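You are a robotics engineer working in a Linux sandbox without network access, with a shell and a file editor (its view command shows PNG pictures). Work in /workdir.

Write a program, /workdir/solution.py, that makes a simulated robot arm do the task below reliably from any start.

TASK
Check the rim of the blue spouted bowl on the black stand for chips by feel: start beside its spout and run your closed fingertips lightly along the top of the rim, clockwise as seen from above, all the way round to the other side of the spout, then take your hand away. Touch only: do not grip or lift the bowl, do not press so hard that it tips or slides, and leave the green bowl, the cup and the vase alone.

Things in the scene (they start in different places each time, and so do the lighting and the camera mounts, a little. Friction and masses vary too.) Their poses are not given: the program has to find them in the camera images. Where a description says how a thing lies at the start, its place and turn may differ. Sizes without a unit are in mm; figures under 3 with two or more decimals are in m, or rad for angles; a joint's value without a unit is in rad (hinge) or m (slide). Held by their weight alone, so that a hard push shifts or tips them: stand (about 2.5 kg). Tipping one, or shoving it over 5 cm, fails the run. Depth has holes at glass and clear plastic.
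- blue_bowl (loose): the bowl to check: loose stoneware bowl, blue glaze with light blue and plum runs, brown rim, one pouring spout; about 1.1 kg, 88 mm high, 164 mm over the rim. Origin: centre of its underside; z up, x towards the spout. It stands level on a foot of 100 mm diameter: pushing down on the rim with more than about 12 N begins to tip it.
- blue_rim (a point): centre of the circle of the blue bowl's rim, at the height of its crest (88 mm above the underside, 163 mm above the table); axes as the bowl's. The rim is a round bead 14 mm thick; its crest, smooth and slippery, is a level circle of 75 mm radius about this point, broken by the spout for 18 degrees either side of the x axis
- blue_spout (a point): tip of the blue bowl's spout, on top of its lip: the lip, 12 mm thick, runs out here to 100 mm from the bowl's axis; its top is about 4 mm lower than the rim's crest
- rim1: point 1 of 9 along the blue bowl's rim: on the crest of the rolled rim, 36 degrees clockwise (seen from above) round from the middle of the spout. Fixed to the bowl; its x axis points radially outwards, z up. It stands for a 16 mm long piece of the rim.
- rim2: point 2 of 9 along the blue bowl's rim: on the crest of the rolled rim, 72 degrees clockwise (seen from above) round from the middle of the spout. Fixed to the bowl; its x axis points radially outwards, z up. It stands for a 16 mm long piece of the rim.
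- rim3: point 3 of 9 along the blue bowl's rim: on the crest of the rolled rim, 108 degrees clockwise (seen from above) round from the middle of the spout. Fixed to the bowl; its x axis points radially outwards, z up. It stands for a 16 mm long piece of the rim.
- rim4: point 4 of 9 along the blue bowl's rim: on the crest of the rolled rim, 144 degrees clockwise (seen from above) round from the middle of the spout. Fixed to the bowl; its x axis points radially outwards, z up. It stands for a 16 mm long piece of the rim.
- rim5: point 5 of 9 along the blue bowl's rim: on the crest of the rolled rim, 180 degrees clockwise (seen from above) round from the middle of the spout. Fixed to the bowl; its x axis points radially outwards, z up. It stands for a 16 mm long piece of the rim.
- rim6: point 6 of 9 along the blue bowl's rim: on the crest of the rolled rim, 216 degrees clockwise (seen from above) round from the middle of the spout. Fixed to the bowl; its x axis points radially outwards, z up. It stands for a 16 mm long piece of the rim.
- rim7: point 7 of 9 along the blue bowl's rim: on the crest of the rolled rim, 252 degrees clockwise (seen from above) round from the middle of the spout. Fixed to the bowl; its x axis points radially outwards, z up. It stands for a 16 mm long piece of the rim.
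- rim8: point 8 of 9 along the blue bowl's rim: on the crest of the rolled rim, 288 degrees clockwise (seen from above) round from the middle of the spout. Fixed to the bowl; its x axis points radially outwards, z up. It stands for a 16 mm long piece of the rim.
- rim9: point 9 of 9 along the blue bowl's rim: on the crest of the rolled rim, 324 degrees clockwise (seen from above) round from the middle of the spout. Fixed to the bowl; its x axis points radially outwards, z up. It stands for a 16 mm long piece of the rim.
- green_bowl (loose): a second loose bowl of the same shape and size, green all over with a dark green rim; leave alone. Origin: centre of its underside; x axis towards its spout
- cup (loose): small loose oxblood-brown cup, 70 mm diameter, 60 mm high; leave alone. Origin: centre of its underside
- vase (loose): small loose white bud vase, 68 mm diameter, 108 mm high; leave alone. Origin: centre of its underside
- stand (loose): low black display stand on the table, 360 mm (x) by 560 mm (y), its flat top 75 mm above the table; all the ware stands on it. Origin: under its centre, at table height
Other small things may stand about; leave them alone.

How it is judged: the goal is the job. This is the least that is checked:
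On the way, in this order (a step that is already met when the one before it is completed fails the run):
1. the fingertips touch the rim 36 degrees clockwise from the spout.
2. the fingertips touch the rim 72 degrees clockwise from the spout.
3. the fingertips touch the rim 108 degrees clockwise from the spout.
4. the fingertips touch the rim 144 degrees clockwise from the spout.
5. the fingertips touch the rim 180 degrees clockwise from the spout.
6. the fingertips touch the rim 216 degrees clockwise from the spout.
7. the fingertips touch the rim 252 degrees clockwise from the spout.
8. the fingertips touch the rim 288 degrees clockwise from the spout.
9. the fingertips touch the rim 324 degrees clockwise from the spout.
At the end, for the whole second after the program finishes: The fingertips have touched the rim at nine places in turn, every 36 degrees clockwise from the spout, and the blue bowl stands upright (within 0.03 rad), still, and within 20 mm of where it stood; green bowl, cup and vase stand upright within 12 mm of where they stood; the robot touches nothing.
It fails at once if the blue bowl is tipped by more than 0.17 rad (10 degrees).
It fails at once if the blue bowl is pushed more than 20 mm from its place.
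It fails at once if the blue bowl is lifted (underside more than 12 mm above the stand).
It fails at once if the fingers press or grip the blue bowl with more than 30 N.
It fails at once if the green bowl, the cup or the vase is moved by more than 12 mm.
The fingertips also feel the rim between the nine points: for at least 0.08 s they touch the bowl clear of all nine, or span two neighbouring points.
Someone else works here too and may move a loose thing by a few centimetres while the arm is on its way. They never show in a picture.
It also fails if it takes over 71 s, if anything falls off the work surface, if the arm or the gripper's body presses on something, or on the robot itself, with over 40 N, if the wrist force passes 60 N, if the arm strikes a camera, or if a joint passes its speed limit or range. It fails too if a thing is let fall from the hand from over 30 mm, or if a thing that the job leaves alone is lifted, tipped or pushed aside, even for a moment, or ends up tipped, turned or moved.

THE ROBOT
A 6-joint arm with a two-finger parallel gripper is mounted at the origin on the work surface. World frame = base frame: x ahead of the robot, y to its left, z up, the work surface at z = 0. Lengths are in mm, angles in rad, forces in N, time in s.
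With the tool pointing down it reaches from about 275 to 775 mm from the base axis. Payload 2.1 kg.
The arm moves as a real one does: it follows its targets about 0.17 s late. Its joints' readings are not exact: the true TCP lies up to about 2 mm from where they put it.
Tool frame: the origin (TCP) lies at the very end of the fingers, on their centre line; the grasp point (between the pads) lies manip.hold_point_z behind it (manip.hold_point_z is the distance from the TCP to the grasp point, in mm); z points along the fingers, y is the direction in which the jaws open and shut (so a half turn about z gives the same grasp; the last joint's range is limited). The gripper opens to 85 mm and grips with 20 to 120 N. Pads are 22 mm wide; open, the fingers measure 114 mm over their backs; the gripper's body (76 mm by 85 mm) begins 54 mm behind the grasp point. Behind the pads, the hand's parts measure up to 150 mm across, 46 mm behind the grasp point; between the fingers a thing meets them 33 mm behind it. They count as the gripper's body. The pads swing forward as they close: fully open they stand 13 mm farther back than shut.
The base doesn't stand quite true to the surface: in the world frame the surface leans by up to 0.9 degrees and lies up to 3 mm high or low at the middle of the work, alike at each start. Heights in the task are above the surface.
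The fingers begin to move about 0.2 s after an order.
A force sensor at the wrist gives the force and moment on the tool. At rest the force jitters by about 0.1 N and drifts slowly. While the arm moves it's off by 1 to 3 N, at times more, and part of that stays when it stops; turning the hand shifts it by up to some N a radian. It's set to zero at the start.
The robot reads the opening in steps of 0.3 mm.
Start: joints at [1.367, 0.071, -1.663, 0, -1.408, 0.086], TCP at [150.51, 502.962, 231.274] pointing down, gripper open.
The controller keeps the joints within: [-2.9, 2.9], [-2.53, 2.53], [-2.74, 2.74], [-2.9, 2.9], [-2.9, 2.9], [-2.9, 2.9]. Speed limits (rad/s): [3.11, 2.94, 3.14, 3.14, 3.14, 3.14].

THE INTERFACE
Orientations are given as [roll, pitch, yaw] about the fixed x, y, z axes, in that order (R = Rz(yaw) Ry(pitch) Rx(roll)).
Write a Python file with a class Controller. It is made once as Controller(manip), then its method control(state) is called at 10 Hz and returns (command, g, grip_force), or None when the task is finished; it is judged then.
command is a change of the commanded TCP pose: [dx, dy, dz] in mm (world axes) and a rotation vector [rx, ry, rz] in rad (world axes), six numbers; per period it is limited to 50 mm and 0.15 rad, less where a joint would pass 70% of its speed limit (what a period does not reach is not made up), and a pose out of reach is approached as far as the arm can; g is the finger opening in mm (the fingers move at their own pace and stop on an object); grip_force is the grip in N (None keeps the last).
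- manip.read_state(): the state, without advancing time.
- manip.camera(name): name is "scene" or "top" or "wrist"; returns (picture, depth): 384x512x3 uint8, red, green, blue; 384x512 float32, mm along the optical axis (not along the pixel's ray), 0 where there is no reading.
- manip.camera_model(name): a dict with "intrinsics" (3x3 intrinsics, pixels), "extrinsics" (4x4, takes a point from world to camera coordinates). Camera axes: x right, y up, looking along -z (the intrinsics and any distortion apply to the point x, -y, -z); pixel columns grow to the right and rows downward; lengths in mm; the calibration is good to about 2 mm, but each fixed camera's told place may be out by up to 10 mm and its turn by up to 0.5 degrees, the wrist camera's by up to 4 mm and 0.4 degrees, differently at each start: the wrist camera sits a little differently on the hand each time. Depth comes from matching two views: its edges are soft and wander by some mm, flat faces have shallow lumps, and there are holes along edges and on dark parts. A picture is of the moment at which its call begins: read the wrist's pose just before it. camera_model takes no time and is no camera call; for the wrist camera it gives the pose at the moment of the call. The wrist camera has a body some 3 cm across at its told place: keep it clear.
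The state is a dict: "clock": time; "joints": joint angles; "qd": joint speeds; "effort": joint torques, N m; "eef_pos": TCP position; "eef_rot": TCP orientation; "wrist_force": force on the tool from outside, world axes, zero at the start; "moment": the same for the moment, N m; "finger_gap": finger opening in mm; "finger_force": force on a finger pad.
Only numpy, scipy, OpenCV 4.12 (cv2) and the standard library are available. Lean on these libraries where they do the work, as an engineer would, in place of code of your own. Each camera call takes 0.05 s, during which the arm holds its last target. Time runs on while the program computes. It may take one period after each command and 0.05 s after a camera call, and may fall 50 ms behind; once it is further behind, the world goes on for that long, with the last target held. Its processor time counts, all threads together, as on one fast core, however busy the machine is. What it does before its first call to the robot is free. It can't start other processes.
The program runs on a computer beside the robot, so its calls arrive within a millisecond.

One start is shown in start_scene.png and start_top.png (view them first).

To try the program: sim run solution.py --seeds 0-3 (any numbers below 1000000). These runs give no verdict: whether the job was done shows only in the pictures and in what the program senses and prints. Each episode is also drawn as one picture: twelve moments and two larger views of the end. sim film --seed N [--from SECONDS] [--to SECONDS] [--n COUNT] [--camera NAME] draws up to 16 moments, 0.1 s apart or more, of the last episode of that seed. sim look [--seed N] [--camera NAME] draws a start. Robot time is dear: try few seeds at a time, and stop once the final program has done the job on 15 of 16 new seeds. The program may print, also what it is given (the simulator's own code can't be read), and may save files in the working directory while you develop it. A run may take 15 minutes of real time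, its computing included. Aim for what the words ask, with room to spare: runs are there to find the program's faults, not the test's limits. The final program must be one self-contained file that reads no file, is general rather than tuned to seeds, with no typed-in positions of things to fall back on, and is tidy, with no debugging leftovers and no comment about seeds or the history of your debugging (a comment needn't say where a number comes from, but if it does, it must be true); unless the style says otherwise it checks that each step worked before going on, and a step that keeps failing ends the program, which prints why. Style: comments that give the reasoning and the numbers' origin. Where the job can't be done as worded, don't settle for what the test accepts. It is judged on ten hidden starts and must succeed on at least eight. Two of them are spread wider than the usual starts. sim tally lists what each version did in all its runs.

View /workdir/start_scene.png

View /workdir/start_top.png

```bash
cd /workdir; ls -la; sim --help; sim run --help; sim look --help; python3 -c "import matplotlib; print(matplotlib.__version__)"; nproc
```

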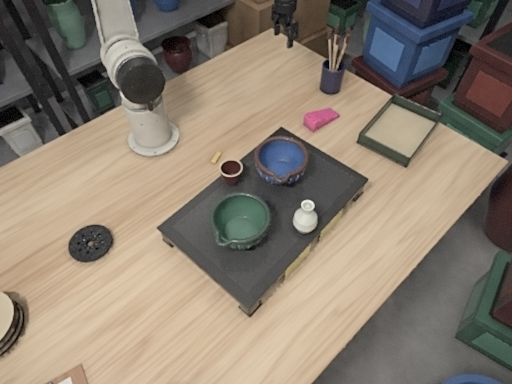

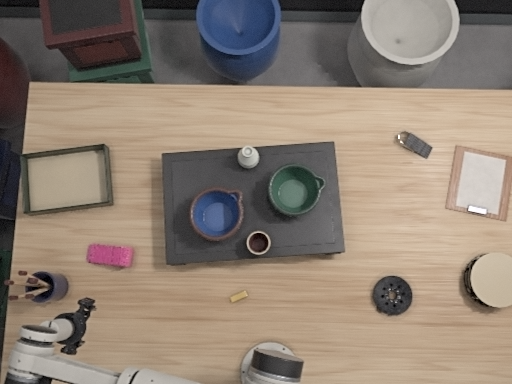

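```text
total 532
drwxr-xr-x  3 agent agent   4096 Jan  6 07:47 .
drwxr-xr-x 23 root  root    4096 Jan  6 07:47 ..
drwxr-xr-x  2 agent agent   4096 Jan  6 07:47 pics
-rw-r--r--  1 agent agent 276454 Jan  1  1970 start_scene.png
-rw-r--r--  1 agent agent 250717 Jan  1  1970 start_top.png
usage: sim [-h] {run,look,film,tally} ...

positional arguments:
  {run,look,film,tally}

options:
  -h, --help            show this help message and exit
usage: sim run [-h] [--seeds SEEDS] [--film] program

positional arguments:
  program

options:
  -h, --help     show this help message and exit
  --seeds SEEDS
  --film
usage: sim look [-h] [--seed SEED] [--camera CAMERA]

options:
  -h, --help       show this help message and exit
  --seed SEED
  --camera CAMERA
4
Traceback (most recent call last):
  File "<string>", line 1, in <module>
    import matplotlib; print(matplotlib.__version__)
    ^^^^^^^^^^^^^^^^^
ModuleNotFoundError: No module named 'matplotlib'
```

```bash
cd /workdir; mkdir -p dev; cat > dev/grab.py <<'E'
import numpy as np, pickle, time, os
class Controller:
    def __init__(s,m):
        s.m=m
        print([a for a in dir(m) if not a.startswith('_')], m.hold_point_z)
    def control(s,st):
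        d={'st':st}
        for n in('scene','top','wrist'):
            d[n]=(s.m.camera_model(n),)+tuple(s.m.camera(n))
        print(st)
        for n in('scene','top','wrist'): print(n,d[n][0])
        i=0
        while os.path.exists(f'/workdir/dev/g{i}.pkl'): i+=1
        pickle.dump(d,open(f'/workdir/dev/g{i}.pkl','wb'))
        return None
E
sim run dev/grab.py --seeds 0-5; ls dev pics
```

```text
seed 0: ran (1.45 s)
  peaks (forces smoothed over 0.04 s; joint_speed as a share of its limit): {'wrist_N': 0.02, 'joint_speed': 0.0}
  printed:
    ['Unreachable', 'camera', 'camera_model', 'hold_point_z', 'read_state'] 18.700000000000003
    {'clock': 0.0, 'joints': array([ 1.36649223e+00,  7.09472498e-02, -1.66332517e+00,  7.12577919e-05,
           -1.40770712e+00,  8.64850166e-02]), 'qd': array([ 2.92022953e-04, -3.16651775e-04, -5.92196310e-04, -2.81467037e-04,
           -1.23009063e-03, -2.46140259e-05]), 'effort': array([ 1.47777062e-01, -2.41899896e+01,  2.39712482e+01, -8.37354276e-01,
           -1.36801240e-02,  2.25193449e-02]), 'eef_pos': array([150.48475397, 502.93205633, 231.07609873]), 'eef_rot': array([-3.14155603e+00,  3.91513662e-04,  1.27999564e+00]), 'wrist_force': array([0., 0., 0.]), 'moment': array([-4.39764178e-05, -6.18762248e-04,  3.74295719e-04]), 'finger_force': 0.0, 'finger_gap': 85.425}
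    scene {'intrinsics': array([[375.03007965,   0.        , 260.96796074],
           [  0.        , 375.03007965, 198.06650595],
           [  0.        ,   0.        ,   1.        ]]), 'extrinsics': array([[ 6.82496081e-01,  7.30845607e-01,  7.98737194e-03,
            -3.97353534e+02],
           [-5.96440815e-01,  5.50600021e-01,  5.84035933e-01,
             2.16935573e+02],
           [ 4.22442249e-01, -4.03366230e-01,  8.11688506e-01,
            -1.39974076e+03],
           [ 0.00000000e+00,  0.00000000e+00,  0.00000000e+00,
             1.00000000e+00]])}
    top {'intrinsics': array([[513.88571589,   0.        , 256.931391  ],
           [  0.        , 513.88571589, 204.26067672],
           [  0.        ,   0.        ,   1.        ]]), 'extrinsics': array([[-1.01260341e-02, -9.99942210e-01, -3.61113312e-03,
             4.30146612e+01],
           [ 9.80456756e-01, -1.06381492e-02,  1.96446886e-01,
            -5.51735114e+02],
           [-1.96473949e-01, -1.55133200e-03,  9.80507818e-01,
            -1.57547230e+03],
           [ 0.00000000e+00,  0.00000000e+00,  0.00000000e+00,
             1.00000000e+00]])}
    wrist {'intrinsics': array([[404.66223531,   0.        , 252.71123662],
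           [  0.        , 404.66223531, 191.74828276],
           [  0.        ,   0.        ,   1.        ]]), 'extrinsics': array([[ 9.57951740e-01, -2.86928076e-01, -8.61726889e-04,
            -7.57623307e+00],
           [ 2.70884229e-01,  9.05369062e-01, -3.26999383e-01,
            -4.54137267e+02],
           [ 9.46054846e-02,  3.13016200e-01,  9.45024159e-01,
            -5.52466161e+02],
           [ 0.00000000e+00,  0.00000000e+00,  0.00000000e+00,
             1.00000000e+00]])}
seed 1: ran (1.45 s)
  peaks (forces smoothed over 0.04 s; joint_speed as a share of its limit): {'wrist_N': 0.02, 'joint_speed': 0.0}
  printed:
    ['Unreachable', 'camera', 'camera_model', 'hold_point_z', 'read_state'] 18.700000000000003
    {'clock': 0.0, 'joints': array([ 1.36649927e+00,  7.09537043e-02, -1.66333500e+00,  6.42473216e-05,
           -1.40770513e+00,  8.65036455e-02]), 'qd': array([-2.05070668e-04,  3.37645594e-05, -4.86174810e-04, -1.22103875e-05,
            1.53165754e-04,  6.02603969e-04]), 'effort': array([  0.16001884, -24.26401556,  23.99918821,  -0.82897075,
             0.04870124,   0.05250835]), 'eef_pos': array([150.48265789, 502.92907368, 231.06820055]), 'eef_rot': array([-3.14156416e+00,  4.05150190e-04,  1.27998519e+00]), 'wrist_force': array([0., 0., 0.]), 'moment': array([0.00717181, 0.00478093, 0.00270242]), 'finger_force': 0.0, 'finger_gap': 85.425}
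    scene {'intrinsics': array([[375.03007965,   0.        , 260.96796074],
           [  0.        , 375.03007965, 198.06650595],
           [  0.        ,   0.        ,   1.        ]]), 'extrinsics': array([[ 6.99506072e-01,  7.14489332e-01,  1.40089297e-02,
            -4.15106812e+02],
           [-5.72226838e-01,  5.48268979e-01,  6.09883245e-01,
             2.05300366e+02],
           [ 4.28074411e-01, -4.34633319e-01,  7.92367451e-01,
            -1.37531919e+03],
           [ 0.00000000e+00,  0.00000000e+00,  0.00000000e+00,
             1.00000000e+00]])}
    top {'intrinsics': array([[513.88571589,   0.        , 256.931391  ],
           [  0.        , 513.88571589, 204.26067672],
           [  0.        ,   0.        ,   1.        ]]), 'extrinsics': array([[-3.57317278e-02, -9.99234957e-01, -1.58979473e-02,
             8.07231814e+01],
           [ 9.78641300e-01, -3.82090543e-02,  2.01993252e-01,
            -5.40626859e+02],
           [-2.02446164e-01, -8.34081993e-03,  9.79257873e-01,
            -1.59371422e+03],
           [ 0.00000000e+00,  0.00000000e+00,  0.00000000e+00,
             1.00000000e+00]])}
    wrist {'intrinsics': array([[404.66223531,   0.        , 252.71123662],
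           [  0.        , 404.66223531, 191.74828276],
           [  0.        ,   0.        ,   1.        ]]), 'extrinsics': array([[ 9.57951740e-01, -2.86928076e-01, -8.61726889e-04,
            -7.57624501e+00],
           [ 2.70884229e-01,  9.05369062e-01, -3.26999383e-01,
            -4.54137118e+02],
           [ 9.46054846e-02,  3.13016200e-01,  9.45024159e-01,
            -5.52466738e+02],
           [ 0.00000000e+00,  0.00000000e+00,  0.00000000e+00,
             1.00000000e+00]])}
seed 2: ran (1.45 s)
  peaks (forces smoothed over 0.04 s; joint_speed as a share of its limit): {'wrist_N': 0.02, 'joint_speed': 0.0}
  printed:
    ['Unreachable', 'camera', 'camera_model', 'hold_point_z', 'read_state'] 18.700000000000003
    {'clock': 0.0, 'joints': array([ 1.36650875e+00,  7.09539453e-02, -1.66333047e+00,  7.06010190e-05,
           -1.40771279e+00,  8.65092959e-02]), 'qd': array([-0.00029471, -0.00041504,  0.00058479,  0.00027707, -0.00019514,
           -0.00055318]), 'effort': array([ 1.47979860e-01, -2.43137766e+01,  2.39690421e+01, -8.38479660e-01,
           -8.55777687e-03, -4.07255576e-02]), 'eef_pos': array([150.47576162, 502.9302157 , 231.06999476]), 'eef_rot': array([-3.14155821e+00,  4.09053332e-04,  1.27998799e+00]), 'wrist_force': array([0., 0., 0.]), 'moment': array([-0.0001101 ,  0.00104191,  0.0007857 ]), 'finger_force': 0.0, 'finger_gap': 85.425}
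    scene {'intrinsics': array([[375.03007965,   0.        , 260.96796074],
           [  0.        , 375.03007965, 198.06650595],
           [  0.        ,   0.        ,   1.        ]]), 'extrinsics': array([[ 6.76537773e-01,  7.36391325e-01, -4.94556466e-03,
            -3.95458463e+02],
           [-5.97168843e-01,  5.52536270e-01,  5.81457688e-01,
             2.37134545e+02],
           [ 4.30913001e-01, -3.90424752e-01,  8.13561613e-01,
            -1.39434084e+03],
           [ 0.00000000e+00,  0.00000000e+00,  0.00000000e+00,
             1.00000000e+00]])}
    top {'intrinsics': array([[513.88571589,   0.        , 256.931391  ],
           [  0.        , 513.88571589, 204.26067672],
           [  0.        ,   0.        ,   1.        ]]), 'extrinsics': array([[ 1.36389301e-02, -9.99774590e-01,  1.62710820e-02,
             3.12914647e+01],
           [ 9.79301445e-01,  1.66426081e-02,  2.01721849e-01,
            -5.59707525e+02],
           [-2.01947172e-01,  1.31830239e-02,  9.79307688e-01,
            -1.60178973e+03],
           [ 0.00000000e+00,  0.00000000e+00,  0.00000000e+00,
             1.00000000e+00]])}
    wrist {'intrinsics': array([[404.66223531,   0.        , 252.71123662],
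           [  0.        , 404.66223531, 191.74828276],
           [  0.        ,   0.        ,   1.        ]]), 'extrinsics': array([[ 9.57951740e-01, -2.86928076e-01, -8.61726889e-04,
            -7.57260580e+00],
           [ 2.70884229e-01,  9.05369062e-01, -3.26999383e-01,
            -4.54137037e+02],
           [ 9.46054846e-02,  3.13016200e-01,  9.45024159e-01,
            -5.52465624e+02],
           [ 0.00000000e+00,  0.00000000e+00,  0.00000000e+00,
             1.00000000e+00]])}
seed 3: ran (1.45 s)
  peaks (forces smoothed over 0.04 s; joint_speed as a share of its limit): {'wrist_N': 0.02, 'joint_speed': 0.0}
  printed:
    ['Unreachable', 'camera', 'camera_model', 'hold_point_z', 'read_state'] 18.700000000000003
    {'clock': 0.0, 'joints': array([ 1.36650192e+00,  7.09526781e-02, -1.66333750e+00,  6.98006392e-05,
           -1.40769565e+00,  8.64999345e-02]), 'qd': array([-0.00041309,  0.00026621,  0.00020633,  0.00042016, -0.00077272,
           -0.00038437]), 'effort': array([ 1.00731585e-01, -2.43973802e+01,  2.39563243e+01, -7.75146298e-01,
            1.80812213e-02, -8.15692586e-03]), 'eef_pos': array([150.48000936, 502.93184995, 231.0671917 ]), 'eef_rot': array([-3.14155801e+00,  3.97652915e-04,  1.27999065e+00]), 'wrist_force': array([0., 0., 0.]), 'moment': array([-0.00564596,  0.00088431,  0.00430406]), 'finger_force': 0.0, 'finger_gap': 85.425}
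    scene {'intrinsics': array([[375.03007965,   0.        , 260.96796074],
           [  0.        , 375.03007965, 198.06650595],
           [  0.        ,   0.        ,   1.        ]]), 'extrinsics': array([[ 6.77666549e-01,  7.35367500e-01,  1.63940896e-03,
            -3.93200463e+02],
           [-5.98155019e-01,  5.49920960e-01,  5.82921531e-01,
             2.43097872e+02],
           [ 4.27760003e-01, -3.96007043e-01,  8.12526800e-01,
            -1.39948015e+03],
           [ 0.00000000e+00,  0.00000000e+00,  0.00000000e+00,
             1.00000000e+00]])}
    top {'intrinsics': array([[513.88571589,   0.        , 256.931391  ],
           [  0.        , 513.88571589, 204.26067672],
           [  0.        ,   0.        ,   1.        ]]), 'extrinsics': array([[ 2.32444822e-02, -9.99721194e-01, -4.15062942e-03,
             4.66274847e+01],
           [ 9.83849340e-01,  2.21379881e-02,  1.77624282e-01,
            -5.32561623e+02],
           [-1.77482873e-01, -8.21237849e-03,  9.84089623e-01,
            -1.61195179e+03],
           [ 0.00000000e+00,  0.00000000e+00,  0.00000000e+00,
             1.00000000e+00]])}
    wrist {'intrinsics': array([[404.66223531,   0.        , 252.71123662],
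           [  0.        , 404.66223531, 191.74828276],
           [  0.        ,   0.        ,   1.        ]]), 'extrinsics': array([[ 9.57951740e-01, -2.86928076e-01, -8.61726889e-04,
            -7.57494973e+00],
           [ 2.70884229e-01,  9.05369062e-01, -3.26999383e-01,
            -4.54136996e+02],
           [ 9.46054846e-02,  3.13016200e-01,  9.45024159e-01,
            -5.52466706e+02],
           [ 0.00000000e+00,  0.00000000e+00,  0.00000000e+00,
             1.00000000e+00]])}
seed 4: ran (1.45 s)
  peaks (forces smoothed over 0.04 s; joint_speed as a share of its limit): {'wrist_N': 0.02, 'joint_speed': 0.0}
  printed:
    ['Unreachable', 'camera', 'camera_model', 'hold_point_z', 'read_state'] 18.700000000000003
    {'clock': 0.0, 'joints': array([ 1.36650093e+00,  7.09540008e-02, -1.66333246e+00,  7.54479237e-05,
           -1.40770366e+00,  8.64994544e-02]), 'qd': array([-1.46002038e-04,  7.72681558e-05, -7.67967683e-05, -3.03159575e-04,
           -9.62489840e-04,  1.46377862e-04]), 'effort': array([  0.13813487, -24.35757713,  23.95607143,  -0.81609302,
            -0.05904333,  -0.03095311]), 'eef_pos': array([150.47860665, 502.93140839, 231.06871505]), 'eef_rot': array([-3.14155283e+00,  4.02405252e-04,  1.27998922e+00]), 'wrist_force': array([0., 0., 0.]), 'moment': array([ 0.00100155, -0.00187323,  0.00876581]), 'finger_force': 0.0, 'finger_gap': 85.425}
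    scene {'intrinsics': array([[375.03007965,   0.        , 260.96796074],
           [  0.        , 375.03007965, 198.06650595],
           [  0.        ,   0.        ,   1.        ]]), 'extrinsics': array([[ 6.68812610e-01,  7.43424027e-01, -3.22628942e-03,
            -3.92002608e+02],
           [-5.91338471e-01,  5.34610765e-01,  6.03746753e-01,
             1.93011180e+02],
           [ 4.50564652e-01, -4.01885613e-01,  7.97169649e-01,
            -1.40119889e+03],
           [ 0.00000000e+00,  0.00000000e+00,  0.00000000e+00,
             1.00000000e+00]])}
    top {'intrinsics': array([[513.88571589,   0.        , 256.931391  ],
           [  0.        , 513.88571589, 204.26067672],
           [  0.        ,   0.        ,   1.        ]]), 'extrinsics': array([[ 6.94499406e-02, -9.97585144e-01, -7.66046565e-04,
             1.95561009e+01],
           [ 9.76734202e-01,  6.78421170e-02,  2.03439782e-01,
            -5.48820846e+02],
           [-2.02896534e-01, -1.48771046e-02,  9.79087161e-01,
            -1.59441531e+03],
           [ 0.00000000e+00,  0.00000000e+00,  0.00000000e+00,
             1.00000000e+00]])}
    wrist {'intrinsics': array([[404.66223531,   0.        , 252.71123662],
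           [  0.        , 404.66223531, 191.74828276],
           [  0.        ,   0.        ,   1.        ]]), 'extrinsics': array([[ 9.57951740e-01, -2.86928076e-01, -8.61726889e-04,
            -7.57757083e+00],
           [ 2.70884229e-01,  9.05369062e-01, -3.26999383e-01,
            -4.54137183e+02],
           [ 9.46054846e-02,  3.13016200e-01,  9.45024159e-01,
            -5.52466988e+02],
           [ 0.00000000e+00,  0.00000000e+00,  0.00000000e+00,
             1.00000000e+00]])}
seed 5: ran (1.45 s)
  peaks (forces smoothed over 0.04 s; joint_speed as a share of its limit): {'wrist_N': 0.02, 'joint_speed': 0.0}
  printed:
    ['Unreachable', 'camera', 'camera_model', 'hold_point_z', 'read_state'] 18.700000000000003
    {'clock': 0.0, 'joints': array([ 1.36650245e+00,  7.09465329e-02, -1.66333429e+00,  5.90602906e-05,
           -1.40770232e+00,  8.64906049e-02]), 'qd': array([ 1.27891348e-04,  6.65693441e-04, -2.22786108e-04, -6.23880957e-04,
           -4.09164193e-04, -3.59162938e-05]), 'effort': array([  0.14371877, -24.46104148,  23.8995285 ,  -0.7900739 ,
            -0.0741947 ,   0.02622042]), 'eef_pos': array([150.48301782, 502.93085246, 231.07258091]), 'eef_rot': array([-3.14156833e+00,  3.94059544e-04,  1.28000225e+00]), 'wrist_force': array([0., 0., 0.]), 'moment': array([-0.00843613, -0.00296708, -0.00071972]), 'finger_force': 0.0, 'finger_gap': 85.425}
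    scene {'intrinsics': array([[375.03007965,   0.        , 260.96796074],
           [  0.        , 375.03007965, 198.06650595],
           [  0.        ,   0.        ,   1.        ]]), 'extrinsics': array([[ 6.85133272e-01,  7.28270631e-01,  1.46385836e-02,
            -4.06174606e+02],
           [-5.94990800e-01,  5.47928597e-01,  5.88013776e-01,
             2.29914448e+02],
           [ 4.20212265e-01, -4.11577625e-01,  8.08718438e-01,
            -1.39242764e+03],
           [ 0.00000000e+00,  0.00000000e+00,  0.00000000e+00,
             1.00000000e+00]])}
    top {'intrinsics': array([[513.88571589,   0.        , 256.931391  ],
           [  0.        , 513.88571589, 204.26067672],
           [  0.        ,   0.        ,   1.        ]]), 'extrinsics': array([[-1.87399620e-02, -9.99798385e-01,  7.21133654e-03,
             4.94401926e+01],
           [ 9.80712820e-01, -1.69777850e-02,  1.94715483e-01,
            -5.39712080e+02],
           [-1.94553793e-01,  1.07212110e-02,  9.80833257e-01,
            -1.58741415e+03],
           [ 0.00000000e+00,  0.00000000e+00,  0.00000000e+00,
             1.00000000e+00]])}
    wrist {'intrinsics': array([[404.66223531,   0.        , 252.71123662],
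           [  0.        , 404.66223531, 191.74828276],
           [  0.        ,   0.        ,   1.        ]]), 'extrinsics': array([[ 9.57951740e-01, -2.86928076e-01, -8.61726889e-04,
            -7.57244231e+00],
           [ 2.70884229e-01,  9.05369062e-01, -3.26999383e-01,
            -4.54137084e+02],
           [ 9.46054846e-02,  3.13016200e-01,  9.45024159e-01,
            -5.52465377e+02],
           [ 0.00000000e+00,  0.00000000e+00,  0.00000000e+00,
             1.00000000e+00]])}
6 run
dev:
g0.pkl
g1.pkl
g2.pkl
g3.pkl
g4.pkl
g5.pkl
grab.py

pics:
```

```bash
cd /workdir; cat > dev/v.py <<'E'
import pickle,cv2,numpy as np
rows=[]
for i in range(6):
    d=pickle.load(open(f'dev/g{i}.pkl','rb'))
    rows.append(np.hstack([d[n][1][...,::-1] for n in('scene','top','wrist')]))
cv2.imwrite('dev/a.png',np.vstack(rows[:3]));cv2.imwrite('dev/b.png',np.vstack(rows[3:]))
def cloud(m,D):
    K=m['intrinsics'];T=np.linalg.inv(m['extrinsics'])
    v,u=np.mgrid[:384,:512]
    P=np.stack([(u-K[0,2])/K[0,0]*D,-(v-K[1,2])/K[1,1]*D,-D],-1)
    return P@T[:3,:3].T+T[:3,3]
o=[]
for i in range(2):
    d=pickle.load(open(f'dev/g{i}.pkl','rb'))
    r=[]
    for n in('scene','top','wrist'):
        P=cloud(d[n][0],d[n][2]);im=cv2.applyColorMap(np.clip((P[...,2]+20)/240*255,0,255).astype('u1'),cv2.COLORMAP_TURBO);im[d[n][2]==0]=0;r.append(im)
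    o.append(np.hstack(r))
cv2.imwrite('dev/c.png',np.vstack(o))
E
python3 dev/v.py
```

View /workdir/dev/a.png

View /workdir/dev/b.png

View /workdir/dev/c.png

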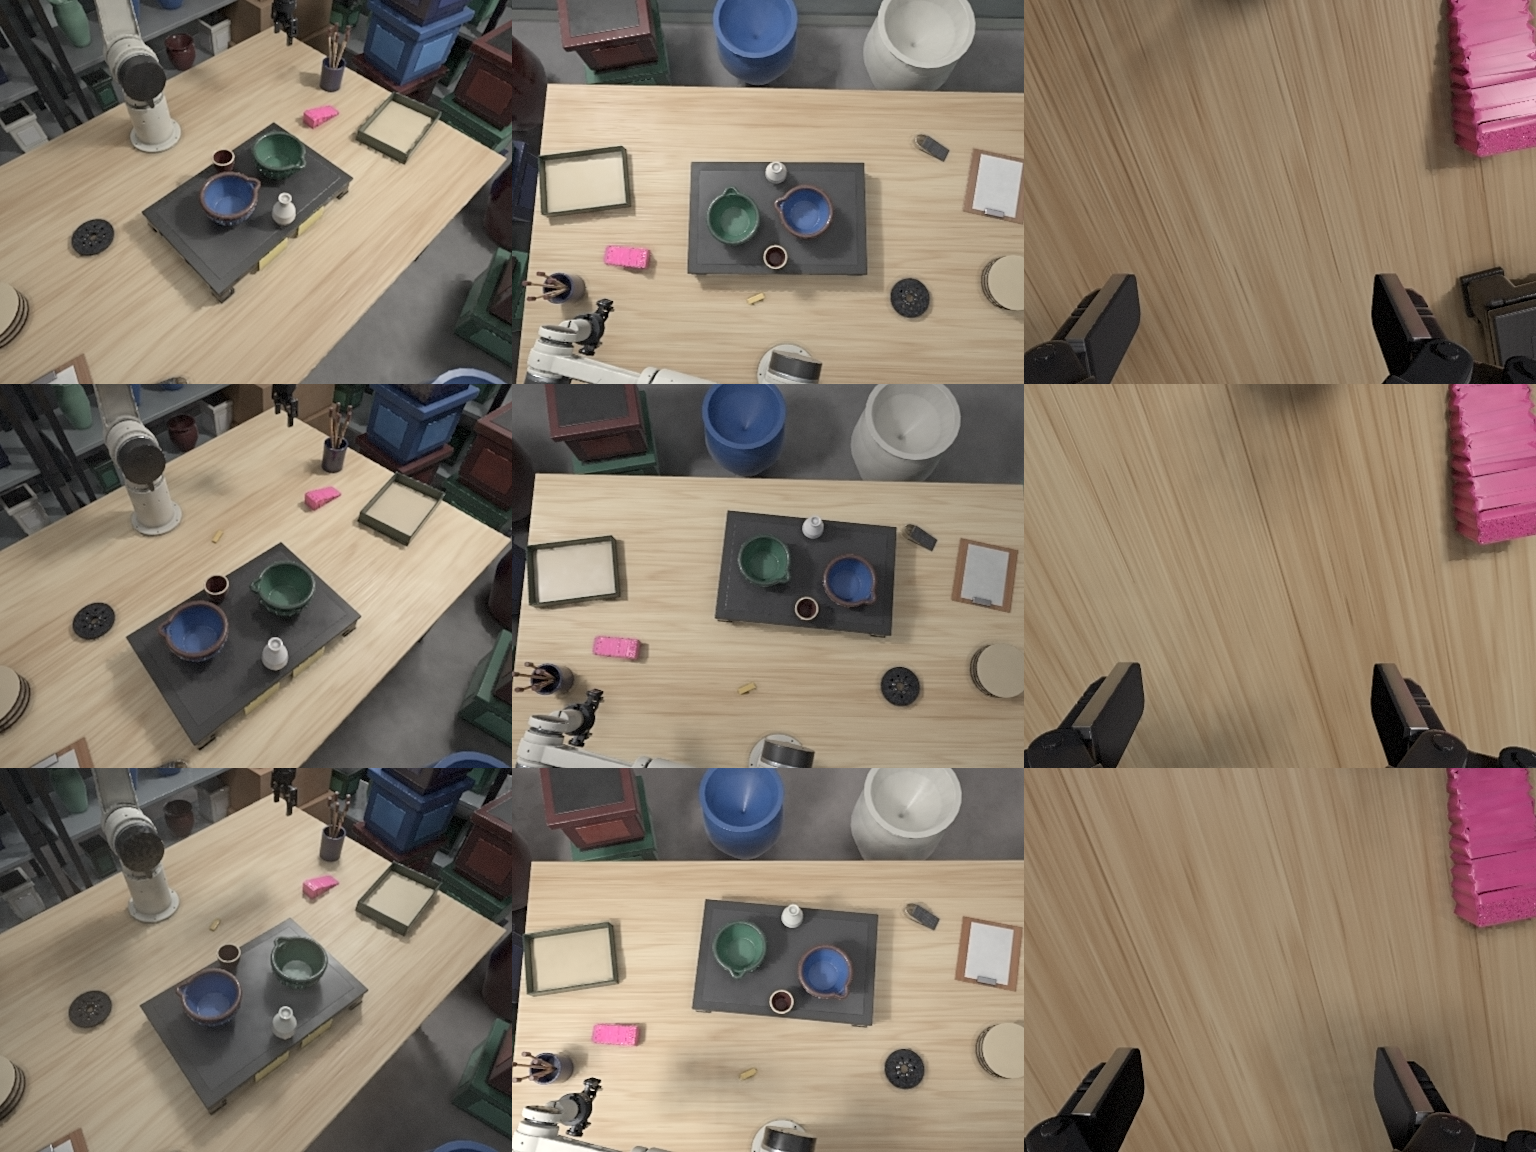

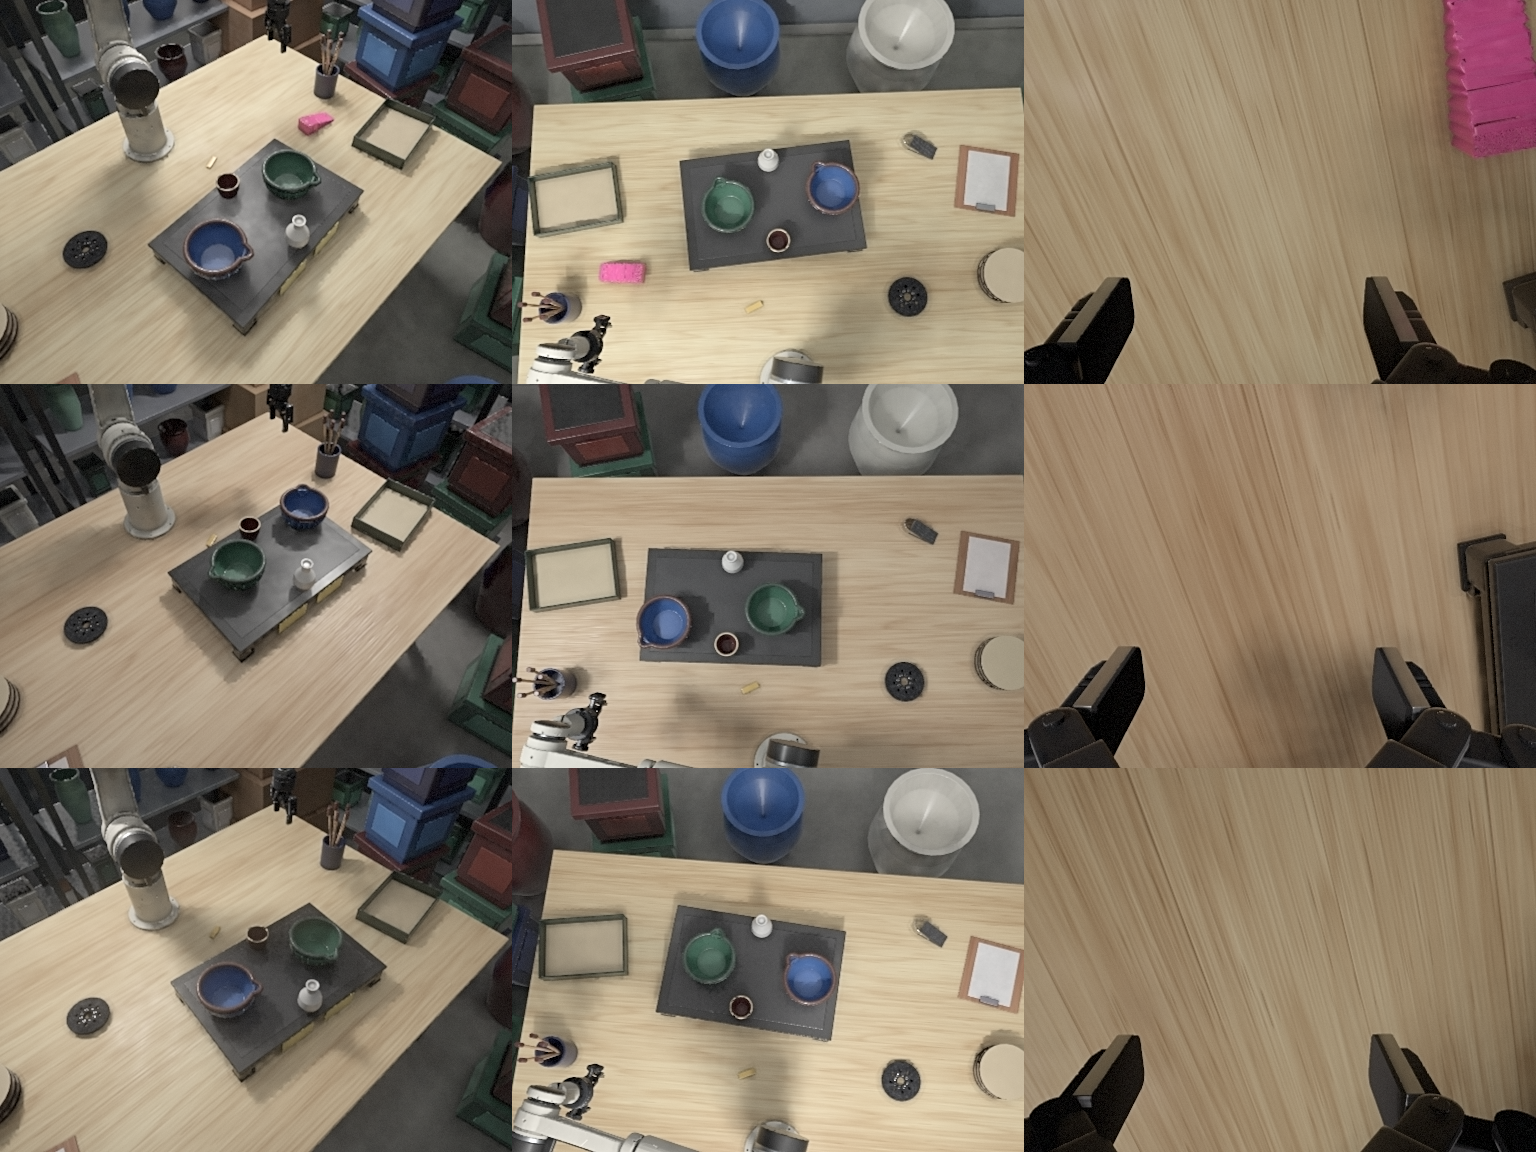

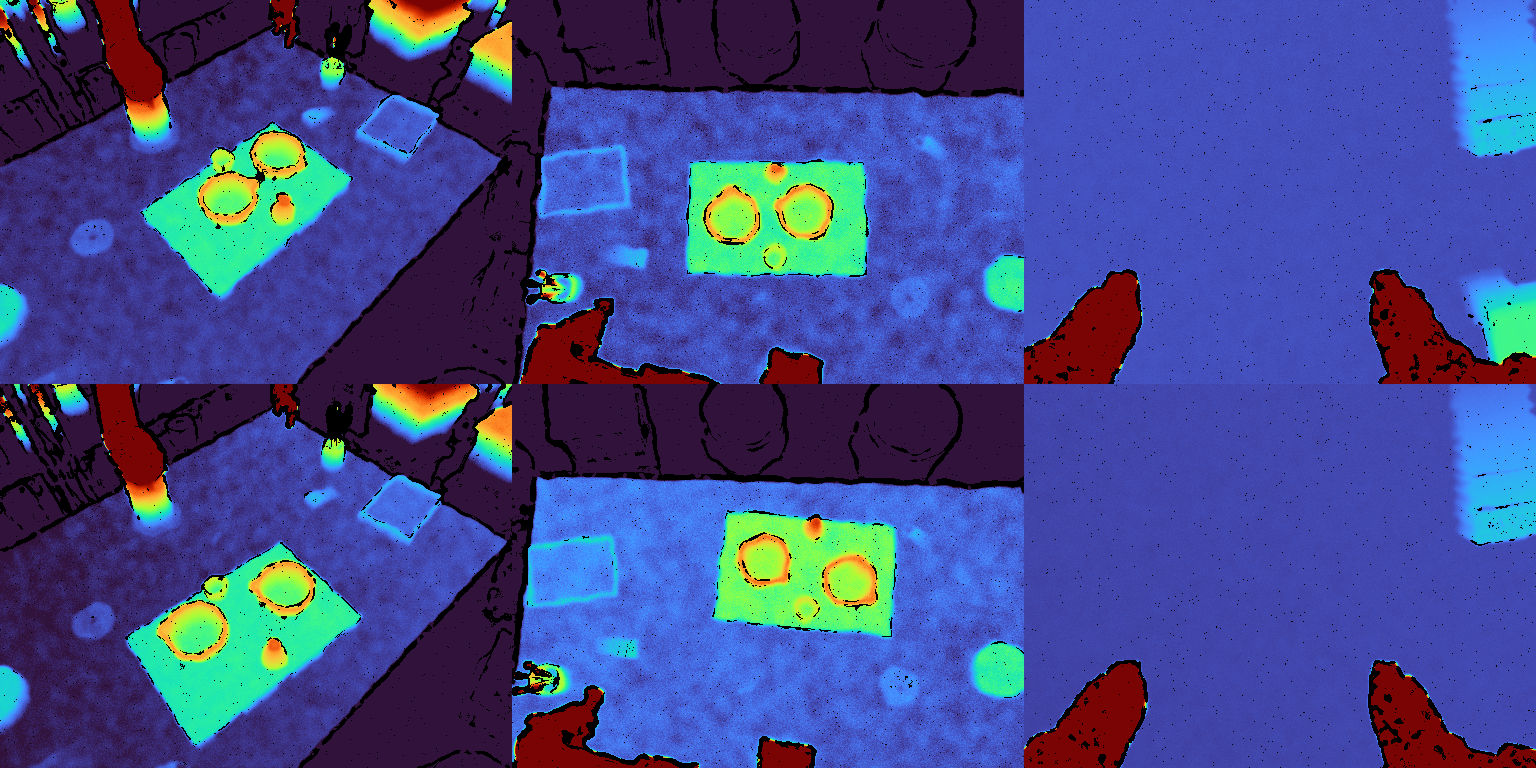

